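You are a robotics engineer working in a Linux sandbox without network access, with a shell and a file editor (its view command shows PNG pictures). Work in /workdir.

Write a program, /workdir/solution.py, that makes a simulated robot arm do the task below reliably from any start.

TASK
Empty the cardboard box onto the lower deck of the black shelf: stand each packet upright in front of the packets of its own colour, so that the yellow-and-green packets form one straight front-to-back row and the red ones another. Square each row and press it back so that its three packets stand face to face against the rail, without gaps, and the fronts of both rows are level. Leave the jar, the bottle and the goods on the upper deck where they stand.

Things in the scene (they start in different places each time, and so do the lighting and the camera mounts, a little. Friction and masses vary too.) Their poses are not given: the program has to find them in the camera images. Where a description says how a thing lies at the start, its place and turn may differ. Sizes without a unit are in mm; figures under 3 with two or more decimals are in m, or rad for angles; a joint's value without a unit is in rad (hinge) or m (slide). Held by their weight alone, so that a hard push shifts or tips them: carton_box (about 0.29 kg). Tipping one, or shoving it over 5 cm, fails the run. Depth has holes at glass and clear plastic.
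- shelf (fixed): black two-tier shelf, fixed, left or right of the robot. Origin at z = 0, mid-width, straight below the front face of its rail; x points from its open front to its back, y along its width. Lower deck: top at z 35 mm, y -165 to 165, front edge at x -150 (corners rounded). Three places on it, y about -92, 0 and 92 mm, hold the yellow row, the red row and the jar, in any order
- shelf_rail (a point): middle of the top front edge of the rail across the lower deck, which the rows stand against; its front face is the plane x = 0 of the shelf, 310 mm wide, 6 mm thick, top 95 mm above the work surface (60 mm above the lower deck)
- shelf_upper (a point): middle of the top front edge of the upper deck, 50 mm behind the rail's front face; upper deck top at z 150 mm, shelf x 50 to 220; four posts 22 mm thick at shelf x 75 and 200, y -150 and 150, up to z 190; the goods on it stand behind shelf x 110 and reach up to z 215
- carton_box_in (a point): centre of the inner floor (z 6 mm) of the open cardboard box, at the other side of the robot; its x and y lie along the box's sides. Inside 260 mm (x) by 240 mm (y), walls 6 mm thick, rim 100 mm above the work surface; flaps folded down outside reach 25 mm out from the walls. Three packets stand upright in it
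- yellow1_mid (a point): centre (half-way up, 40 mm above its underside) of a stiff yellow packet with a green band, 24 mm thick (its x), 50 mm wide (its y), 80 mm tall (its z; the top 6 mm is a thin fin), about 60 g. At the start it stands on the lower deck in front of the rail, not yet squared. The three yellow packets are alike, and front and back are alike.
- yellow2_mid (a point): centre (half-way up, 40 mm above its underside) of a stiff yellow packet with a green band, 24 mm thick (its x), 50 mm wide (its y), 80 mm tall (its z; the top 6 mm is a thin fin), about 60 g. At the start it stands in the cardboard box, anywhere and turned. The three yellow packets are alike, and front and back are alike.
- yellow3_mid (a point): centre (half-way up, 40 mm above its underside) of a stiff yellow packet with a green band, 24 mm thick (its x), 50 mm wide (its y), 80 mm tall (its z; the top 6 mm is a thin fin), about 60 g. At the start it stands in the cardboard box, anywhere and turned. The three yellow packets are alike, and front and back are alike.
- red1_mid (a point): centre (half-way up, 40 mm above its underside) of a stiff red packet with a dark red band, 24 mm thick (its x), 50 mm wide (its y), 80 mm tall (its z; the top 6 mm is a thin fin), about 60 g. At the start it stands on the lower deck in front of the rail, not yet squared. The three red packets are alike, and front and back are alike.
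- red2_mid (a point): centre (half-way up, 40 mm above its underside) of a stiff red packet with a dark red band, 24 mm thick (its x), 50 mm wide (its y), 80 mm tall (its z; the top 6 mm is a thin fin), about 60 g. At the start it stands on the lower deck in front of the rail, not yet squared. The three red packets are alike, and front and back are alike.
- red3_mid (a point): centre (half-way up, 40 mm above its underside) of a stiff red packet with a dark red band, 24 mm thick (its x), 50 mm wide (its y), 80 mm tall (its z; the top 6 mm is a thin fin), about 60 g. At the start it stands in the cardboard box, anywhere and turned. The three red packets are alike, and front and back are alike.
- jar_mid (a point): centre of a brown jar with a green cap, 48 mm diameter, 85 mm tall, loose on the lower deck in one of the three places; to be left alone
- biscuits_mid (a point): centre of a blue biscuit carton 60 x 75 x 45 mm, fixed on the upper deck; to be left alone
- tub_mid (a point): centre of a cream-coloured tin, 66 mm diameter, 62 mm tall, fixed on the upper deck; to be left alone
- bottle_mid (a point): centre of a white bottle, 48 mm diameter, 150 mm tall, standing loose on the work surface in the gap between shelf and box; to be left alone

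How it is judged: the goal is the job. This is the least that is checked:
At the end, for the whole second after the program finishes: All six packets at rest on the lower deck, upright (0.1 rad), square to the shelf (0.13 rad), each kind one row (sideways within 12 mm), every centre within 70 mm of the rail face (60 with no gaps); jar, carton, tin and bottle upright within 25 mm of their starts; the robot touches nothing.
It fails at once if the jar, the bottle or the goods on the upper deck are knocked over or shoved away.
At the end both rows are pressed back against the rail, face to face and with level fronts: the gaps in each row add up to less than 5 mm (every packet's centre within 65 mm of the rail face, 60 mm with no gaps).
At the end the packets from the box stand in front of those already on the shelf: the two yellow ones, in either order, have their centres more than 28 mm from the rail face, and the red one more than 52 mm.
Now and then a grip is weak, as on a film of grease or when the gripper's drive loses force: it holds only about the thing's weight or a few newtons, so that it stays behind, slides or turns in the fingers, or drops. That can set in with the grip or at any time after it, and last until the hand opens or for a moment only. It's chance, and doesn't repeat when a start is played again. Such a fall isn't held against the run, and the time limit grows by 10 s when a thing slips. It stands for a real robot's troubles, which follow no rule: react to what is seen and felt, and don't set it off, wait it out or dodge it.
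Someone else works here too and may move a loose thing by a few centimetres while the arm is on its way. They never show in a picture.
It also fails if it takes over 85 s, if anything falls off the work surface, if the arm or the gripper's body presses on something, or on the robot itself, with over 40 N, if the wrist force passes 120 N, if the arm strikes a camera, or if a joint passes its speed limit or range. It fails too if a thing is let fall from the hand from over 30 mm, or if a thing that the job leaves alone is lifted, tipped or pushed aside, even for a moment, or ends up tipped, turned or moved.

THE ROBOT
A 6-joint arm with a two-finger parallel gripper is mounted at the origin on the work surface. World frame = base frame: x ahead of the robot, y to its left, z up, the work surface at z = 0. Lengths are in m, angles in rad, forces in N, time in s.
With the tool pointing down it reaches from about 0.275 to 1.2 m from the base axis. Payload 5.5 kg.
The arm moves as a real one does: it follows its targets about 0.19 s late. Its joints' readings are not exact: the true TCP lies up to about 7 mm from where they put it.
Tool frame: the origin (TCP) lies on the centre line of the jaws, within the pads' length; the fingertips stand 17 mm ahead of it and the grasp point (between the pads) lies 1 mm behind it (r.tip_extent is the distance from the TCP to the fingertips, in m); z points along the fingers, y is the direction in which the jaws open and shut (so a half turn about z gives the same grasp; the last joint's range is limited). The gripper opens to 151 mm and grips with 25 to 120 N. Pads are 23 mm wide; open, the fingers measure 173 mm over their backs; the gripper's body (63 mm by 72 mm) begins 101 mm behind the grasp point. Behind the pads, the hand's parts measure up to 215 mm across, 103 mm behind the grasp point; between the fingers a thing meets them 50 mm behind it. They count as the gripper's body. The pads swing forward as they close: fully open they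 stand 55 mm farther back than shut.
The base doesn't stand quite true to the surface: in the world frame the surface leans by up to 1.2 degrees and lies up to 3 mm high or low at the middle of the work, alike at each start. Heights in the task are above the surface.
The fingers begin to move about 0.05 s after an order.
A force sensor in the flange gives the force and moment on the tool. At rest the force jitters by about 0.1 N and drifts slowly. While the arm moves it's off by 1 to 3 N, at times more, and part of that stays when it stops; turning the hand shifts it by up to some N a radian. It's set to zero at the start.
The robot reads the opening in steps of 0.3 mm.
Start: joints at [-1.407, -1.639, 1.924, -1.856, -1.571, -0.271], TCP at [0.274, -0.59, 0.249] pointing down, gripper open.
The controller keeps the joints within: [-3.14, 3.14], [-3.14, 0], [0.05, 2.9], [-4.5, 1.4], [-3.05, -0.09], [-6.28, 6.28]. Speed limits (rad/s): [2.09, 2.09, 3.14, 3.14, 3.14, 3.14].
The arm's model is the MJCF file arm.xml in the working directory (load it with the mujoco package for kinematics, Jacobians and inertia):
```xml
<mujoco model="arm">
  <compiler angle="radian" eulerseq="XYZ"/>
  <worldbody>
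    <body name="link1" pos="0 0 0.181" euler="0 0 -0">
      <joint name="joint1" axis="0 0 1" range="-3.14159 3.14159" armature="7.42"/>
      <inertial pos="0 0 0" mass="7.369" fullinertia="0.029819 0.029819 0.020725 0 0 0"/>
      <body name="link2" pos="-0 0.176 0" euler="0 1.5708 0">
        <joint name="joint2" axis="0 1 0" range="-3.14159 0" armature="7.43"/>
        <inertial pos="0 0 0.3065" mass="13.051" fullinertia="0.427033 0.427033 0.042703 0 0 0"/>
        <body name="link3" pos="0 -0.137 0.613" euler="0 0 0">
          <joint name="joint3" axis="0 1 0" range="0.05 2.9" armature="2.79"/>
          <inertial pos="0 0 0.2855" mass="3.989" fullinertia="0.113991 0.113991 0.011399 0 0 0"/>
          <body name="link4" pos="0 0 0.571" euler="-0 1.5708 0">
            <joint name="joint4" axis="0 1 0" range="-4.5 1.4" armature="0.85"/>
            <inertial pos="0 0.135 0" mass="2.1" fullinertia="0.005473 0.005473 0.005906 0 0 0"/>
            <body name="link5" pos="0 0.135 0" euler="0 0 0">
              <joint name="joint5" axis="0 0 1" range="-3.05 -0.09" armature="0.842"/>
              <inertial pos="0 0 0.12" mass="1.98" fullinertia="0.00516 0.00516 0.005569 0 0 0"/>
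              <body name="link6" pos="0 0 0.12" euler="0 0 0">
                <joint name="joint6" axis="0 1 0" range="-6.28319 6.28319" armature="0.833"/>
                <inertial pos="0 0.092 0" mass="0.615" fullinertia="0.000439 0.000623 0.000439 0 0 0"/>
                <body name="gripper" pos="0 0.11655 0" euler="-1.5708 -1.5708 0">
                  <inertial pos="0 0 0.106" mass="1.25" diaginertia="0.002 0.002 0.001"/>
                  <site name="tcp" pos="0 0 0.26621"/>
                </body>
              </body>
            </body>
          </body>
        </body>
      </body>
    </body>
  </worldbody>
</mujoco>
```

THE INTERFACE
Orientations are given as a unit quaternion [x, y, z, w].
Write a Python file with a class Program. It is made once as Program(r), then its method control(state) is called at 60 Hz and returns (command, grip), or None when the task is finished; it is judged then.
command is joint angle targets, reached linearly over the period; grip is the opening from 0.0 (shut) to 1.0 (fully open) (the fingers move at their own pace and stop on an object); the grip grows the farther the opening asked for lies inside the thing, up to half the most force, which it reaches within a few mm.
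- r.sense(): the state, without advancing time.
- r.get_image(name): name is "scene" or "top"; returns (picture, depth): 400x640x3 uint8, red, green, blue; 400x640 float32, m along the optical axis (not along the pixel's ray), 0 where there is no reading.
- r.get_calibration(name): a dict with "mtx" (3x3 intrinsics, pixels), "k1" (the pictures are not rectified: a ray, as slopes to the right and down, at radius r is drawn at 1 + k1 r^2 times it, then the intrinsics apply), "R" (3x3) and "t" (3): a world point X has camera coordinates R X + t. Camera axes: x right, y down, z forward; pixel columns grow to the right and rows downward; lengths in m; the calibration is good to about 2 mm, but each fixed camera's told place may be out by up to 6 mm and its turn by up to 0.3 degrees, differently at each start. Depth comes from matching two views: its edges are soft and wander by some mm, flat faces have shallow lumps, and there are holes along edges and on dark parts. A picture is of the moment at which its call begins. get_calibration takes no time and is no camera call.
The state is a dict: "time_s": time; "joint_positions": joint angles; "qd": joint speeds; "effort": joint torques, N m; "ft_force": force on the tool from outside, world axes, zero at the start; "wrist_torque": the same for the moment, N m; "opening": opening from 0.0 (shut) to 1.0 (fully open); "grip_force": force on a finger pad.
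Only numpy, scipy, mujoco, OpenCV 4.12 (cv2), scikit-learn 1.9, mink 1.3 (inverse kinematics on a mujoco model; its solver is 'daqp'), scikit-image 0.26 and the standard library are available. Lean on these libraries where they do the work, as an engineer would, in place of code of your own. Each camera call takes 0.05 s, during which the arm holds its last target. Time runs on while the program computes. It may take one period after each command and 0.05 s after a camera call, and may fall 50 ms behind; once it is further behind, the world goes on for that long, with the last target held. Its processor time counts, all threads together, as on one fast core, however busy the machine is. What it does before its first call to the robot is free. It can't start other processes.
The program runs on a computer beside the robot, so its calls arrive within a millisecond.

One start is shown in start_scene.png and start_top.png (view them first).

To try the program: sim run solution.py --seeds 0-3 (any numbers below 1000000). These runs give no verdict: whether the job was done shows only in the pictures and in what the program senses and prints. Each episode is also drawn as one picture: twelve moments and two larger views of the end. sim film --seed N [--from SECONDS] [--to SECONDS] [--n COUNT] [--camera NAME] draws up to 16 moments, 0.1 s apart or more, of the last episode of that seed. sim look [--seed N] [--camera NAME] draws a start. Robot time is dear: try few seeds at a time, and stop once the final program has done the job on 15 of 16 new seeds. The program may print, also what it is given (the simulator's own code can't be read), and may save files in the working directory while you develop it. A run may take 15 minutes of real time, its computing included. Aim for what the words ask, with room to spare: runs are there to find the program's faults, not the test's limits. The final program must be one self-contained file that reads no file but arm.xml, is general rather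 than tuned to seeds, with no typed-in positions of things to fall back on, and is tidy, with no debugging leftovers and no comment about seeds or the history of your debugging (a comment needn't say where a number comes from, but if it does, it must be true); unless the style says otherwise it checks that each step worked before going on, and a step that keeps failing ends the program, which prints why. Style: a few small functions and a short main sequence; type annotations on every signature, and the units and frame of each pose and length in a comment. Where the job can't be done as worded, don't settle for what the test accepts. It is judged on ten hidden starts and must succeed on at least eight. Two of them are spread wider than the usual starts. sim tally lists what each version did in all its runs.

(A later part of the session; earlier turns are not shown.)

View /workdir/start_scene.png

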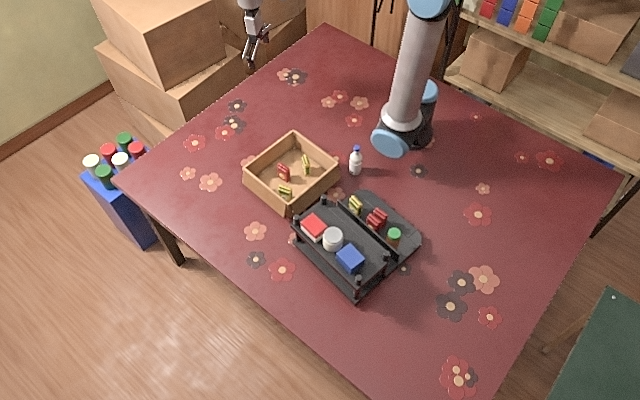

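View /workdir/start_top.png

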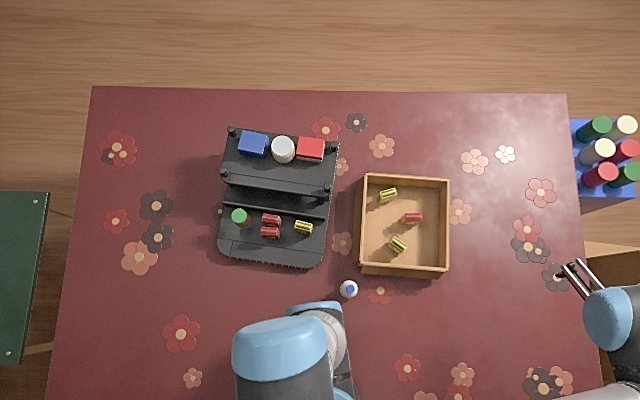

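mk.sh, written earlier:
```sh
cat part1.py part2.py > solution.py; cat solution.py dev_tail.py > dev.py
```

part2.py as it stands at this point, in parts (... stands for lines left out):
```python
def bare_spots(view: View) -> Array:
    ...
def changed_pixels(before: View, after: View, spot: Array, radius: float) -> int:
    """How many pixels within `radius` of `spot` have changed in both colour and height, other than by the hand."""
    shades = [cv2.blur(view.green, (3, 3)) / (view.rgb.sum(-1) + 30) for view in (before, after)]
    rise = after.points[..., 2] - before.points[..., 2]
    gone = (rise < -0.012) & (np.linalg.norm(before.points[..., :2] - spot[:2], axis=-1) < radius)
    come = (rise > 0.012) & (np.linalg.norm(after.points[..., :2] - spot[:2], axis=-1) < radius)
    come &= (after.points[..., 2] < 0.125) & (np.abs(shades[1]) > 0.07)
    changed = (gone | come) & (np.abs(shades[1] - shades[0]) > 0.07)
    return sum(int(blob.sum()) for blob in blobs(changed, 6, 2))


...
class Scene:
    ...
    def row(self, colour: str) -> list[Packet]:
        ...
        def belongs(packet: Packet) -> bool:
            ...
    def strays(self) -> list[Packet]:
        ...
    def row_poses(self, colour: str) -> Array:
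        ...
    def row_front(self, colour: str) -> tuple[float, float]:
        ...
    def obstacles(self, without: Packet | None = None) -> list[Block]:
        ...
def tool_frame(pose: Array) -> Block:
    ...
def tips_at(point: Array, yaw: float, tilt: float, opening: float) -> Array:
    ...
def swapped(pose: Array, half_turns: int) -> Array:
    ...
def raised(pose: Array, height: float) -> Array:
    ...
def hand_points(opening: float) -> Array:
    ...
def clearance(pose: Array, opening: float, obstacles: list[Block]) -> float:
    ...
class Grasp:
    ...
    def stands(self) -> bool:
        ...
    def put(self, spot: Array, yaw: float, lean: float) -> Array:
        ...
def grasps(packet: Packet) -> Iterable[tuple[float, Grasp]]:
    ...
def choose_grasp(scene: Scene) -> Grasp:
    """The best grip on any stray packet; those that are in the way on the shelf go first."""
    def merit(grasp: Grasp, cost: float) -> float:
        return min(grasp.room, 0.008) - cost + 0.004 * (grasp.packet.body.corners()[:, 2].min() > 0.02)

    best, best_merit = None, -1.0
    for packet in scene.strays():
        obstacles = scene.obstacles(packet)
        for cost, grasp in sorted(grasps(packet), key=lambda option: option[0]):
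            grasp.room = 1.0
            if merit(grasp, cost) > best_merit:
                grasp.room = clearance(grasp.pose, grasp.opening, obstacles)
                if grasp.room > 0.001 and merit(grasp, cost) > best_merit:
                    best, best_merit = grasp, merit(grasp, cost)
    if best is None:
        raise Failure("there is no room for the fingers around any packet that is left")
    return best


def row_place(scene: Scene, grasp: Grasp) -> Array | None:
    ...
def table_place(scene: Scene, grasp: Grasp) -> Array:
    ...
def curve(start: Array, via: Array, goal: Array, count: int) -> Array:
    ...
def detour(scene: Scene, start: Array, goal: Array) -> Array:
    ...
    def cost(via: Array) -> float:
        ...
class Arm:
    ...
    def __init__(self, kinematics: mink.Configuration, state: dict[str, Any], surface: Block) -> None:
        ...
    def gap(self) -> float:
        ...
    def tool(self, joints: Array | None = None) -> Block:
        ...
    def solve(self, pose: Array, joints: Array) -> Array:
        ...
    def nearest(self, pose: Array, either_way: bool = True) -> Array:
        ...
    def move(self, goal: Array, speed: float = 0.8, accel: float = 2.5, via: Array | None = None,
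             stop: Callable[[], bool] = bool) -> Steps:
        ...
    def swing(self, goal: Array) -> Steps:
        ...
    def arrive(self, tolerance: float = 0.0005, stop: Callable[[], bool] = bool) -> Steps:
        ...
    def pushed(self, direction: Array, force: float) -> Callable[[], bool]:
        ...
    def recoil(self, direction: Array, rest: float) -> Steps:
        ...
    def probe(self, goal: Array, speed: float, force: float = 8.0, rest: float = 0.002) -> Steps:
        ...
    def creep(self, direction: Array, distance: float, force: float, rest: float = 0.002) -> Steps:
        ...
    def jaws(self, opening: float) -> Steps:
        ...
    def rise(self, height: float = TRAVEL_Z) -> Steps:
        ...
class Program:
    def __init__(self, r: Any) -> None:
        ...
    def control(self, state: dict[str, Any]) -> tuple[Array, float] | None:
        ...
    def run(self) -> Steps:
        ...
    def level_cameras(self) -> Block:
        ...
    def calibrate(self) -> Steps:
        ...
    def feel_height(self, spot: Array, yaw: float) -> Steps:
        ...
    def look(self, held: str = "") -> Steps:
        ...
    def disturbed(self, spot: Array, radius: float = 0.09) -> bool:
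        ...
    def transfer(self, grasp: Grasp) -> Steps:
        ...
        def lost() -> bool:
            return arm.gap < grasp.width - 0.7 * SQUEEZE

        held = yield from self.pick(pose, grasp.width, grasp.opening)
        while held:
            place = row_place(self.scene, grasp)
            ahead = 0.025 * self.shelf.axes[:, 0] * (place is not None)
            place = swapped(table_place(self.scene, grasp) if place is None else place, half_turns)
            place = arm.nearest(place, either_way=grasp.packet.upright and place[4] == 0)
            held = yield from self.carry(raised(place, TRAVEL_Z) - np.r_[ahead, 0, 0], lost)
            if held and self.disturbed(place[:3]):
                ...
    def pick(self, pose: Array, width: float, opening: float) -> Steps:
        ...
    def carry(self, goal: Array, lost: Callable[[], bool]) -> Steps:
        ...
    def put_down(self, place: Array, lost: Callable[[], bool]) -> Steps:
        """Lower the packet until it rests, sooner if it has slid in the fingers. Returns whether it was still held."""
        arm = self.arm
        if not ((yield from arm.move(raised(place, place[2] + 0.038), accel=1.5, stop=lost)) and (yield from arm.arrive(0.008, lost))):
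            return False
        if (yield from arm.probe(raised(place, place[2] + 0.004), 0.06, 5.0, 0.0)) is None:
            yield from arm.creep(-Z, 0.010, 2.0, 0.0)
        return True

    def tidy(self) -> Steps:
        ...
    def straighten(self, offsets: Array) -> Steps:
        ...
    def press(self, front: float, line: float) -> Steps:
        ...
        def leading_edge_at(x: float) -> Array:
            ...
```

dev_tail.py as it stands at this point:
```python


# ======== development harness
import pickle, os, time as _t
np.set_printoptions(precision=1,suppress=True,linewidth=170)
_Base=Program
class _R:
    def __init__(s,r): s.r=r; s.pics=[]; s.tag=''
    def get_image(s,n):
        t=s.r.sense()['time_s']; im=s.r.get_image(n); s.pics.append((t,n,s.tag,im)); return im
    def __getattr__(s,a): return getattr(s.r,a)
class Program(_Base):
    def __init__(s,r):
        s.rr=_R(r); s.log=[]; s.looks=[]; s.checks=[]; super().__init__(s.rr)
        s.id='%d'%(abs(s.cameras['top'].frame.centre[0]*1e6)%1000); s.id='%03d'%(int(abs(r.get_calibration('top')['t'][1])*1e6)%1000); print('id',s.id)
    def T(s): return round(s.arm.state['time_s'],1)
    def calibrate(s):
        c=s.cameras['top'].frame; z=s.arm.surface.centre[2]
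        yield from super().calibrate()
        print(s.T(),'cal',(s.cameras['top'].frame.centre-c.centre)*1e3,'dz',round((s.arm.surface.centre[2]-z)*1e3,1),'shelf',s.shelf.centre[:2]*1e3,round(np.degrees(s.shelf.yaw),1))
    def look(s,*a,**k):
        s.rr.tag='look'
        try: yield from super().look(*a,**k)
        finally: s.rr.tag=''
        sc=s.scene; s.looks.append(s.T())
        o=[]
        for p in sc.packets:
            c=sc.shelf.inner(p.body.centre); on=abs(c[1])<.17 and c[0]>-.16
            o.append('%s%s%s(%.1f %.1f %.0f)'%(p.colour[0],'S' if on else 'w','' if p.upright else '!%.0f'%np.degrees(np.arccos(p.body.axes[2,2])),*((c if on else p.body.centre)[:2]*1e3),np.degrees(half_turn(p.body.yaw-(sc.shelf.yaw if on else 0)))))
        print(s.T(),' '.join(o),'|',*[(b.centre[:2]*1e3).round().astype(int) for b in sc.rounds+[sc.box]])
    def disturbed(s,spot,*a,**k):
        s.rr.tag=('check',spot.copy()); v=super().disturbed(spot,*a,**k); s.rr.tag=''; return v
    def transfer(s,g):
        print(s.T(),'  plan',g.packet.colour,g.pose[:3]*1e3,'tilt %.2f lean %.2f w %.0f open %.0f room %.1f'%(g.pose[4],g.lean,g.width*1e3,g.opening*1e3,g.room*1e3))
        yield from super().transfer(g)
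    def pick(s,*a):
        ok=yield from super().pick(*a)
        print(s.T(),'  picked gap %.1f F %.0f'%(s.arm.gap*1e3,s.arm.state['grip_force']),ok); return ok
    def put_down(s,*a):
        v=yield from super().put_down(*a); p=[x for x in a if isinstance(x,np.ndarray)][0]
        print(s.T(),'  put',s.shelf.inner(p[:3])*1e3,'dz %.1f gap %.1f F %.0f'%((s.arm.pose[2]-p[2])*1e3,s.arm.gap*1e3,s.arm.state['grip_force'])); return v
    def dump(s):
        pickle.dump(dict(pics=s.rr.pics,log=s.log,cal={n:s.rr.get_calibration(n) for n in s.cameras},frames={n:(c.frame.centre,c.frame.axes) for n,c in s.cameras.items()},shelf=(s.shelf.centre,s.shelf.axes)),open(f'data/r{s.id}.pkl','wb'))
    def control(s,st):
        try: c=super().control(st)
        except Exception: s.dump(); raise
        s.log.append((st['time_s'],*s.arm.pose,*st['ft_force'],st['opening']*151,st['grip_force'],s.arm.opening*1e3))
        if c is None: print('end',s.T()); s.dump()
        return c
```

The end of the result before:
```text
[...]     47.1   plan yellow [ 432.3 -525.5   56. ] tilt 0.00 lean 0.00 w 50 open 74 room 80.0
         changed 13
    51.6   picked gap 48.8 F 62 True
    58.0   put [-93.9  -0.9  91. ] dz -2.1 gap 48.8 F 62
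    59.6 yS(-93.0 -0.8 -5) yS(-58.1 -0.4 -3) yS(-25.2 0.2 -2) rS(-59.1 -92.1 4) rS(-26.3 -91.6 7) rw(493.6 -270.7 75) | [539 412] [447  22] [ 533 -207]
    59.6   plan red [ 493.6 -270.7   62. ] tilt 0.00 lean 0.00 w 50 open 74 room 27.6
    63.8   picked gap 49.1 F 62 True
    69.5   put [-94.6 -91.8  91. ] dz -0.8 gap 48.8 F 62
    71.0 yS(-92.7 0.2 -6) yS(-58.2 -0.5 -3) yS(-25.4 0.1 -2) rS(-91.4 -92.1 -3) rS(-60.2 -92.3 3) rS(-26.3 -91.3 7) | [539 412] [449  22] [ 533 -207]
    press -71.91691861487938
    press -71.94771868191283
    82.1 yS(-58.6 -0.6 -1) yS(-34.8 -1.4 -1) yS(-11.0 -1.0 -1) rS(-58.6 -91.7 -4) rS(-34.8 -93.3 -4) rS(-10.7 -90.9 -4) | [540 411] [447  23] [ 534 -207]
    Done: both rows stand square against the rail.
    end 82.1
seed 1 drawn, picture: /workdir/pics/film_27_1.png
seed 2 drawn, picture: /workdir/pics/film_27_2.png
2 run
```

```bash
cd /workdir; python - <<'E'
s=open('part2.py').read()
s=s.replace("(np.abs(shades[1]) > 0.07)","((shades[1] > 0.05) | (shades[1] < np.minimum(shades[0], -0.1)))")
s=s.replace('''            ahead = 0.025 * self.shelf.axes[:, 0] * (place is not None)
            place = swapped(table_place(self.scene, grasp) if place is None else place, half_turns)
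''','''            to_row = place is not None
            place = swapped(place if to_row else table_place(self.scene, grasp), half_turns)
''').replace("np.r_[ahead, 0, 0], lost)\n            if held and self","to_row * np.r_[0.025 * self.shelf.axes[:, 0], 0, 0], lost)\n            if held and to_row and self")
s=s.replace('''        if (yield from arm.probe(raised(place, place[2] + 0.004)''','''        if arm.state["grip_force"] > 50:
            arm.opening = arm.gap + 0.0008  # halves the grip, so that an early landing slides the packet, not jams it
        if (yield from arm.probe(raised(place, place[2] + 0.004)''')
s=s.replace('''        return min(grasp.room, 0.008) - cost + 0.004 * (grasp.packet.body.corners()[:, 2].min() > 0.02)''','''        boxed = (np.abs(scene.box.inner(grasp.packet.body.centre)[:2]) < BOX_HALF).all()
        return min(grasp.room, 0.008) - cost - 0.008 * boxed''').replace("those that are in the way on the shelf go first","those outside the box go first")
open('part2.py','w').write(s)
s=open('dev_tail.py').read()
s=s.replace("s.pics.append((t,n,s.tag,im))","s.pics.append((t,n,s.tag,(im[0],(im[1]*1e4).clip(0,65535).astype('u2'))))").replace("pics=s.rr.pics,","pics=s.rr.pics[:2]+s.rr.pics[2:][-44:],")
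s=s.replace("        if c is None: print('end',s.T()); s.dump()","        if c is None: print('end',s.T()); s.dump()\n        elif st['time_s']>84 and not hasattr(s,'d'): s.d=1; s.dump()")
open('dev_tail.py','w').write(s)
for f in('tf.py','vr.py'):
    s=open(f).read()
    s=s.replace("'rb'))\n","'rb'));d['pics']=[(t,n,g,(i,p/np.float32(1e4) if p.dtype=='u2' else p)) for t,n,g,(i,p) in d['pics']]\n",1);open(f,'w').write(s)
E
sed -i 's/RAMP=True/RAMP=False/' topple_tail.py; sh mk.sh; sim run dev.py --seeds 5-12 > o.txt; cut -c1-175 o.txt | grep -v 'plan\|drawn\|printed'
```

```text
seed 5: ran (63.0 s, 1.22 s of it while the program computed)
  peaks (forces smoothed over 0.04 s; joint_speed as a share of its limit): {'wrist_N': 26.4, 'joint_speed': 0.68}
    id 717
    8.9 cal [1.  1.6 3.5] dz -0.9 shelf [477.2 147.3] 4.4
    9.6 yw(342.5 -365.9 -2) yS(-23.9 -3.2 -3) yw(422.2 -331.3 -19) rS(-64.3 -92.1 0) rS(-32.4 -91.1 4) rw(490.7 -378.7 39) | [442 238] [403 -80] [ 421 -351]
    13.9   picked gap 48.8 F 62 True
    The packet slipped out of the fingers; looking for it.
    16.8 yw(341.9 -366.8 -7) yS(-23.9 -3.3 -3) yw(422.3 -331.2 -19) rS(-64.2 -92.2 -1) rS(-32.4 -91.1 4) rw(490.7 -378.7 39) | [441 236] [403 -80] [ 421 -351]
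    21.0   picked gap 49.1 F 62 True
    26.5   put [-59.1  -3.3  91. ] dz 1.0 gap 50.2 F 30
    27.9 yS(-59.2 -4.4 3) yS(-23.9 -3.3 -3) yw(422.3 -331.2 -19) rS(-64.2 -92.3 -2) rS(-32.4 -91.2 4) rw(490.7 -378.7 39) | [440 238] [403 -79] [ 421 -351]
    32.0   picked gap 48.8 F 62 True
    37.3   put [-94.5  -3.8  91. ] dz 0.5 gap 49.8 F 24
    38.7 yS(-93.3 -5.1 2) yS(-59.4 -4.6 3) yS(-23.9 -3.2 -3) rS(-64.2 -92.4 -1) rS(-32.4 -91.2 4) rw(490.5 -378.6 39) | [441 237] [403 -79] [ 421 -351]
    42.9   picked gap 48.4 F 63 True
    48.1   put [-98.8 -91.8  91. ] dz -0.0 gap 49.5 F 28
    49.6 yS(-93.4 -5.1 2) yS(-59.4 -4.5 3) yS(-24.0 -3.2 -3) rS(-97.3 -92.9 0) rS(-64.8 -92.4 -0) rS(-32.4 -91.1 4) | [441 237] [403 -80] [ 421 -351]
    press -70.95702558030196
    press -70.95619966891023
    61.4 yS(-60.7 -6.1 -1) yS(-36.1 -5.2 -1) yS(-11.3 -3.8 -0) rS(-59.8 -92.7 -0) rS(-35.6 -92.3 -1) rS(-11.6 -91.8 -1) | [440 238] [403 -79] [ 421 -351]
    Done: both rows stand square against the rail.
    end 61.4
seed 6: stopped at 32.59 s: the force at the wrist passed 120 N (32.59 s, 1.68 s of it while the program computed)
  peaks (forces smoothed over 0.04 s; joint_speed as a share of its limit): {'wrist_N': 124.37, 'joint_speed': 0.66}
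    id 893
    7.3 cal [1.7 5.8 0.4] dz 0.8 shelf [478.7 346.9] -1.9
    8.1 yS(-18.4 2.8 -8) yw(513.2 -241.8 42) yw(450.9 -136.0 -2) rS(-63.7 -93.8 -1) rS(-27.5 -95.2 -2) rw(570.8 -121.5 58) | [450 439] [494 114] [ 518 -179]
    12.2   picked gap 48.4 F 63 True
    17.6   put [-55.6   2.8  91. ] dz 1.8 gap 49.5 F 27
    19.1 yS(-53.2 2.8 -2) yS(-18.5 3.2 -8) yw(450.8 -135.9 -2) rS(-63.6 -94.2 -1) rS(-27.5 -95.3 -3) rw(571.0 -121.7 57) | [449 440] [495 115] [ 518 -179]
    22.8   picked gap 48.4 F 63 True
    27.9   put [-88.1   3.   91. ] dz 1.7 gap 49.5 F 27
    29.4 yS(-72.4 17.8 72) yS(-20.4 10.4 34) yS!90(-61.6 -8.4 46) rS(-63.5 -94.2 -1) rS(-27.6 -95.4 -3) rw(571.0 -121.7 57) | [450 441] [494 114] [ 518 -179]
seed 7: ran (59.68 s, 1.26 s of it while the program computed)
  peaks (forces smoothed over 0.04 s; joint_speed as a share of its limit): {'wrist_N': 21.67, 'joint_speed': 0.68}
    id 973
    7.9 cal [1.8 5.2 2.2] dz -1.9 shelf [ 464.6 -291. ] -4.6
    9.3 yS(-25.5 -90.7 -4) yw(396.8 165.0 -10) yw(532.3 247.0 9) rS(-63.1 89.9 1) rS(-27.5 93.3 6) rw(437.3 271.6 -45) | [ 439 -286] [482   9] [450 220]
    13.1   picked gap 48.4 F 63 True
    18.7   put [-61.2 -90.7  91. ] dz 0.4 gap 49.5 F 23
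    21.2 yS(-60.8 -90.1 -0) yS(-25.8 -90.8 -4) yw(532.2 247.1 9) rS(-63.1 90.0 1) rS(-27.6 93.4 6) rw(437.4 271.7 -46) | [ 438 -286] [481   8] [455 221]
    24.4   picked gap 48.4 F 63 True
    30.1   put [-95.  -90.5  91. ] dz -0.1 gap 49.5 F 28
    32.7 yS(-93.0 -89.1 -2) yS(-61.9 -89.9 -1) yS(-26.0 -91.0 -5) rS(-63.1 89.9 1) rS(-27.6 93.4 6) rw(437.4 271.7 -46) | [ 439 -285] [481   8] [455 220]
    35.8   picked gap 48.4 F 63 True
    40.9   put [-97.5  91.6  91. ] dz -0.1 gap 49.5 F 28
    43.0 yS(-92.9 -89.3 -2) yS(-61.8 -89.9 -1) yS(-26.0 -90.9 -5) rS(-96.5 91.4 -0) rS(-63.8 89.7 -1) rS(-27.5 93.2 6) | [ 438 -286] [482   8] [455 221]
    press -70.5771420477429
    press -72.39950600814151
    58.1 yS(-57.2 -88.9 -0) yS(-33.2 -89.9 0) yS(-9.3 -90.6 0) rS(-59.2 91.5 -1) rS(-34.8 90.6 1) rS(-10.8 93.3 1) | [ 439 -285] [481   9] [455 221]
    Done: both rows stand square against the rail.
    end 58.1
seed 8: ran (90.1 s, 8.37 s of it while the program computed)
  peaks (forces smoothed over 0.04 s; joint_speed as a share of its limit): {'wrist_N': 96.76, 'joint_speed': 0.68}
    id 647
    9.0 cal [-0.8  5.8  0. ] dz -0.1 shelf [441.4 313.9] 5.1
    9.7 yS(-27.7 -93.6 -4) yw(530.2 -305.5 65) yw(453.0 -311.3 -11) rS(-65.2 95.1 -8) rS(-27.9 94.6 -2) rw(388.2 -326.8 -28) | [413 315] [364  -9] [ 471 -315]
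    13.8   picked gap 48.4 F 63 True
    18.6   put [-63.2 -93.6  91. ] dz 0.9 gap 49.5 F 27
    20.0 yS(-61.6 -94.2 -2) yS(-27.9 -93.5 -4) yw(453.0 -311.4 -11) rS(-65.2 95.0 -8) rS(-27.8 94.6 -2) rw(388.2 -326.8 -28) | [411 314] [364  -9] [ 470 -316]
    24.2   picked gap 48.4 F 63 True
    28.8   put [-96.6 -93.8  91. ] dz 3.4 gap 49.1 F 36
    30.1 yS(-96.3 -95.0 1) yS(-62.1 -94.1 -2) yS(-27.9 -93.3 -5) rS(-65.2 95.1 -8) rS(-27.9 94.6 -1) rw(388.3 -326.9 -28) | [411 313] [364  -9] [ 471 -316]
    34.3   picked gap 48.4 F 63 True
    40.4   put [-102.7   94.8   91. ] dz 1.7 gap 49.5 F 27
    41.9 yS(-96.3 -95.1 1) yS(-62.1 -94.1 -2) yS(-27.9 -93.3 -4) rS(-87.0 110.4 76) rS(-34.4 103.0 45) rS!90(-77.8 78.5 50) | [412 314] [364  -9] [ 471 -316]
    A finger landed on something; looking again.
    44.9   picked gap 48.1 F 28 False
    46.1 yS(-96.3 -95.0 1) yS(-62.1 -94.1 -2) yS(-27.8 -93.2 -5) rS(-84.7 115.2 66) rS(-32.1 102.8 29) rS!90(-77.4 84.1 3) | [411 314] [364  -9] [ 472 -316]
    A finger landed on something; looking again.
    49.0   picked gap 48.1 F 22 False
    50.3 yS(-96.3 -95.1 1) yS(-62.1 -94.1 -2) yS(-27.8 -93.3 -5) rS(-85.1 115.0 66) rS(-32.1 103.7 34) rS!90(-76.1 83.9 5) | [413 316] [364  -9] [ 472 -316]
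    A finger landed on something; looking again.
    53.1   picked gap 48.1 F 22 False
    54.4 yS(-96.3 -95.1 1) yS(-62.1 -94.1 -2) yS(-27.9 -93.3 -5) rS(-84.9 115.4 66) rS(-32.1 103.4 32) rS!90(-77.0 83.8 5) | [410 314] [364  -9] [ 471 -316]
    A finger landed on something; looking again.
    57.2   picked gap 48.1 F 22 False
    58.5 yS(-96.3 -95.0 1) yS(-62.2 -94.3 -2) yS(-27.9 -93.4 -4) rS(-85.9 110.4 68) rS(-34.5 105.3 50) rS!90(-74.5 78.2 46) | [413 314] [364  -9] [ 471 -316]
    A finger landed on something; looking again.
    61.5   picked gap 48.1 F 30 False
    62.7 yS(-96.3 -95.1 1) yS(-62.1 -94.1 -2) yS(-27.8 -93.3 -4) rS(-98.6 102.9 -26) rS(-42.9 111.4 67) rS!90(-52.1 89.3 -16) | [411 314] [364  -9] [ 471 -316]
    66.3   picked gap 52.3 F 61 True
    70.2   put [-115.7  260.    56. ] dz 1.2 gap 53.3 F 37
    72.0 yS(-96.3 -95.1 1) yS(-62.1 -94.1 -2) yS(-27.8 -93.3 -5) rS(-65.2 95.0 -8) rS(-27.8 94.6 -1) rw(305.4 564.9 2) | [412 315] [364  -9] [ 471 -315]
    75.2   picked gap 48.8 F 64 True
    79.5   put [-102.7   94.8   91. ] dz -0.6 gap 49.8 F 19
    81.0 yS(-96.3 -94.9 0) yS(-62.1 -94.0 -2) yS(-27.9 -93.3 -5) rS(-86.6 111.0 72) rS(-33.6 102.4 35) rS!90(-77.4 83.7 48) | [410 315] [362  -9] [ 471 -316]
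    A finger landed on something; looking again.
    83.9   picked gap 48.1 F 29 False
    85.3 yS(-96.3 -95.1 1) yS(-62.1 -94.1 -2) yS(-27.8 -93.2 -5) rS(-87.8 110.6 75) rS(-34.7 103.8 49) rS!90(-76.4 78.2 49) | [411 314] [364  -9] [ 472 -316]
    A finger landed on something; looking again.
    88.3   picked gap 48.1 F 29 False
    Stopped: the packets keep ending up out of place.
    end 88.7
seed 9: stopped at 85.00 s: out of time (85.0 s, 3.27 s of it while the program computed)
  peaks (forces smoothed over 0.04 s; joint_speed as a share of its limit): {'wrist_N': 32.93, 'joint_speed': 0.68}
    id 230
    7.8 cal [-7.2 -0.5  1. ] dz -0.6 shelf [ 469.7 -354.8] 4.4
    9.2 yS(-23.1 5.7 -10) yw(503.0 213.1 -18) yw(381.1 223.9 26) rS(-59.6 -87.1 1) rS(-26.8 -91.4 -6) rw(429.6 159.2 85) | [ 433 -263] [403 -65] [442 199]
    12.8   picked gap 48.4 F 63 True
    18.7   put [-61.3   5.7  91. ] dz 1.4 gap 49.5 F 27
    21.2 yS!36(-37.6 0.6 -9) yS!29(-24.4 78.3 -76) yw(381.1 223.8 26) rS(-59.6 -87.4 1) rS(-26.8 -91.0 -5) rw(429.8 159.2 85) | [ 433 -262] [403 -65] [444 199]
    27.7   picked gap 49.8 F 61 True
    32.5   put [ -99.3 -249.6   61.4] dz -5.9 gap 50.9 F 36
    35.6 yw!90(390.5 -617.3 -19) yS(-23.2 5.6 -10) yw(381.1 223.8 26) rS(-59.6 -87.0 1) rS(-26.8 -91.3 -5) rw(429.8 159.2 84) | [ 434 -264] [403 -65] [444 198]
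    40.0   picked gap 47.7 F 63 True
    43.6   put [-110.7 -339.2   50.3] dz 11.8 gap 48.8 F 38
    47.1 yS(-23.2 5.7 -10) yw(391.2 -699.3 -13) yw(381.1 223.9 26) rS(-59.6 -87.0 1) rS(-26.8 -91.4 -6) rw(429.7 159.2 85) | [ 434 -263] [404 -63] [444 198]
         changed 8
    51.9   picked gap 49.1 F 62 True
    56.6   put [-61.3   5.7  91. ] dz -1.3 gap 50.2 F 29
    59.1 yS!35(-38.1 -1.5 -7) yS!29(-24.3 78.1 -77) yw(381.1 223.7 26) rS(-59.6 -87.2 1) rS(-26.8 -91.3 -5) rw(429.7 159.2 85) | [ 435 -262] [403 -65] [444 198]
    65.6   picked gap 48.8 F 62 True
    70.4   put [ -99.3 -251.1   61.2] dz -5.9 gap 49.8 F 17
    73.5 yw!90(403.9 -623.1 -6) yS(-23.2 5.6 -10) yw(381.1 223.8 26) rS(-59.6 -87.1 1) rS(-26.9 -91.3 -5) rw(429.7 159.2 85) | [ 433 -262] [403 -65] [444 198]
    77.8   picked gap 47.7 F 62 True
    81.5   put [-171.7 -327.3   50.3] dz 15.1 gap 48.8 F 38
seed 10: ran (55.73 s, 1.27 s of it while the program computed)
  peaks (forces smoothed over 0.04 s; joint_speed as a share of its limit): {'wrist_N': 24.48, 'joint_speed': 0.68}
    id 211
    8.5 cal [-0.   2.7  5.2] dz -1.6 shelf [573.6 261.2] 1.6
    9.4 yS(-29.5 1.5 6) yw(594.9 -281.0 0) yw(531.1 -241.2 -38) rS(-64.5 94.6 -5) rS(-30.6 93.1 -3) rw(449.2 -246.6 -10) | [553 174] [431   3] [ 528 -260]
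    13.4   picked gap 49.1 F 63 True
    19.0   put [-66.1   1.5  91. ] dz -1.0 gap 50.2 F 25
    20.6 yS(-63.9 1.2 -6) yS(-29.6 2.2 6) yw(531.0 -241.2 -38) rS(-64.5 95.5 -4) rS(-30.9 92.8 -3) rw(449.1 -246.6 -10) | [554 174] [432   3] [ 528 -259]
    24.5   picked gap 48.8 F 63 True
    29.9   put [-100.4    1.7   91. ] dz -0.9 gap 49.8 F 25
    31.4 yS(-98.4 1.1 -2) yS(-65.4 1.4 -5) yS(-29.7 2.5 6) rS(-64.4 95.7 -4) rS(-31.0 92.6 -3) rw(449.2 -246.6 -10) | [553 174] [432   3] [ 527 -260]
    35.4   picked gap 48.8 F 63 True
    41.1   put [-99.9  94.1  91. ] dz -0.9 gap 49.8 F 17
    42.6 yS(-98.4 1.0 -2) yS(-65.3 1.4 -5) yS(-29.7 2.5 6) rS(-99.1 95.1 -1) rS(-65.0 95.9 -4) rS(-30.8 93.0 -3) | [553 174] [432   3] [ 528 -260]
    press -71.78501314305764
    press -72.02530540950856
    54.1 yS(-58.6 1.5 -0) yS(-34.7 0.9 -0) yS(-10.8 0.8 -0) rS(-59.2 93.9 1) rS(-34.6 95.1 -0) rS(-10.6 91.8 -0) | [554 175] [432   3] [ 528 -260]
    Done: both rows stand square against the rail.
    end 54.1
seed 11: stopped at 85.00 s: out of time (85.0 s, 8.76 s of it while the program computed)
  peaks (forces smoothed over 0.04 s; joint_speed as a share of its limit): {'wrist_N': 98.3, 'joint_speed': 0.66}
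    id 473
    7.3 cal [6.6 4.  2. ] dz -0.9 shelf [481.2 219.6] -7.3
    8.0 yS(-30.4 95.8 4) yw(485.6 -243.3 -33) yw(532.3 -192.8 38) rS(-66.4 -3.7 1) rS(-30.7 -2.4 3) rw(404.3 -170.9 -70) | [443 132] [480 -15] [ 461 -242]
    11.9   picked gap 48.8 F 62 True
    17.1   put [-66.   95.8  91. ] dz 0.5 gap 49.8 F 24
    18.6 yS(-62.8 96.8 1) yS(-30.5 95.8 3) yw(485.2 -243.5 -34) rS(-66.4 -4.2 0) rS(-30.7 -2.6 3) rw(404.3 -171.0 -70) | [443 130] [483 -14] [ 462 -241]
    22.4   picked gap 48.4 F 63 True
    27.8   put [-97.3  96.3  91. ] dz 0.5 gap 49.5 F 28
    29.2 yS(-80.2 110.0 72) yS(-31.3 98.4 17) yS!90(-73.2 84.9 49) rS(-66.3 -4.2 1) rS(-30.7 -2.7 2) rw(404.3 -171.1 -70) | [443 131] [481 -14] [ 461 -241]
    33.7   picked gap 48.4 F 63 True
    38.6   put [-100.6   -3.5   91. ] dz 0.6 gap 49.5 F 28
    39.9 yS(-80.1 109.3 76) yS(-31.2 98.1 18) yS!90(-73.5 86.8 43) rS(-99.1 -1.5 4) rS(-66.9 -4.2 2) rS(-30.7 -2.6 4) | [444 131] [480 -15] [ 462 -241]
    A finger landed on something; looking again.
    42.9   picked gap 48.1 F 29 False
    44.1 yS(-81.0 109.7 75) yS(-31.4 98.8 21) yS!90(-72.4 86.3 41) rS(-99.2 -1.4 4) rS(-67.0 -4.2 2) rS(-30.8 -2.6 4) | [443 132] [483 -14] [ 462 -241]
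    A finger landed on something; looking again.
    47.0   picked gap 48.1 F 30 False
    48.2 yS(-80.8 109.8 73) yS(-31.2 98.7 21) yS!90(-72.2 85.9 42) rS(-99.1 -1.5 4) rS(-67.0 -4.2 1) rS(-30.7 -2.6 3) | [443 130] [480 -15] [ 462 -241]
    A finger landed on something; looking again.
    51.2   picked gap 48.1 F 30 False
    52.5 yS(-80.6 109.8 73) yS(-31.3 98.8 21) yS!90(-72.0 86.2 41) rS(-99.2 -1.4 4) rS(-67.0 -4.3 2) rS(-30.8 -2.6 4) | [443 132] [481 -14] [ 462 -241]
    A finger landed on something; looking again.
    55.3   picked gap 48.1 F 31 False
    56.6 yS(-80.7 109.8 73) yS(-31.2 98.7 21) yS!90(-72.5 86.3 44) rS(-99.2 -1.4 4) rS(-66.9 -4.3 2) rS(-30.8 -2.5 3) | [443 132] [482 -15] [ 462 -241]
    A finger landed on something; looking again.
    59.6   picked gap 48.1 F 30 False
    60.8 yS(-81.5 109.7 73) yS(-31.6 99.9 26) yS!90(-71.1 85.8 41) rS(-99.2 -1.5 4) rS(-67.0 -4.3 2) rS(-30.8 -2.5 3) | [443 131] [480 -15] [ 462 -242]
    64.5   picked gap 52.3 F 62 True
    68.6   put [  3.7 257.8  56. ] dz 1.4 gap 53.3 F 35
    70.3 yS(-95.6 97.0 -1) yS(-62.9 95.4 1) yw(516.2 473.4 -8) rS(-99.0 -1.4 3) rS(-66.8 -4.2 1) rS(-30.7 -2.2 3) | [444 132] [481 -14] [ 461 -242]
    73.6   picked gap 49.5 F 63 True
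    78.1   put [-130.    96.2   91. ] dz -1.0 gap 50.5 F 28
    79.5 yS(-114.1 109.1 77) yS(-64.5 98.4 21) yS!90(-106.4 85.5 46) rS(-99.0 -1.4 4) rS(-66.9 -4.1 1) rS(-30.7 -2.2 3) | [443 130] [482 -15] [ 462 -241]
    A finger landed on something; looking again.
    82.5   picked gap 48.1 F 28 False
    83.7 yS(-115.0 111.4 72) yS(-64.7 99.3 25) yS!90(-105.9 85.8 45) rS(-99.1 -1.3 4) rS(-66.8 -4.1 1) rS(-30.8 -2.3 3) | [443 130] [481 -14] [ 462 -241]
seed 12: ran (50.11 s, 3.51 s of it while the program computed)
  peaks (forces smoothed over 0.04 s; joint_speed as a share of its limit): {'wrist_N': 77.64, 'joint_speed': 0.68}
    id 568
    7.6 cal [-0.3 -1.1  3.5] dz -1.6 shelf [ 603.5 -158.6] -4.8
    8.7 yS(-22.9 -98.1 -7) yw(625.1 284.3 5) yw(469.8 297.6 -52) rS(-62.3 0.3 -3) rS(-30.7 -2.2 -1) rw(551.9 347.7 81) | [587 -68] [564  92] [549 319]
    12.3   picked gap 48.8 F 62 True
    17.3   put [-59.9 -98.1  91. ] dz 0.8 gap 49.8 F 31
    19.5 yS(-60.8 -97.7 9) yS(-22.5 -98.0 -8) yw(469.8 297.6 -52) rS(-62.2 0.4 -3) rS(-30.6 -2.4 -0) rw(551.8 347.6 81) | [588 -69] [565  92] [550 319]
    23.7   picked gap 48.4 F 63 True
    28.6   put [-98.5 -97.8  91. ] dz 0.6 gap 49.5 F 29
    31.0 yS(-94.6 -99.9 11) yS(-38.7 -113.6 -71) yS!90(-40.2 -91.3 51) rS(-62.0 0.2 -3) rS(-30.5 -2.5 -1) rw(552.0 347.4 81) | [585 -69] [565  93] [550 319]
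    35.1   picked gap 48.8 F 62 True
    39.9   put [-97.4  -1.2  91. ] dz 0.4 gap 49.8 F 26
    41.9 yS(-94.7 -100.1 8) yS(-32.8 -115.5 -46) yS!90(-41.7 -92.8 61) rS(-97.0 -0.3 -0) rS(-62.3 0.0 -4) rS(-30.7 -2.3 -1) | [586 -69] [566  91] [550 319]
    A finger landed on something; looking again.
    45.7   picked gap 38.0 F 23 False
    47.7 yS(-94.6 -99.3 -3) yS(-26.3 -111.0 -31) yS!90(-44.2 -95.2 77) rS(-96.8 -0.4 0) rS(-62.3 0.2 -3) rS(-30.7 -2.4 -0) | [587 -69] [567  93] [550 319]
    Stopped: there is no room for the fingers around any packet that is left.
    end 47.7
8 run
```

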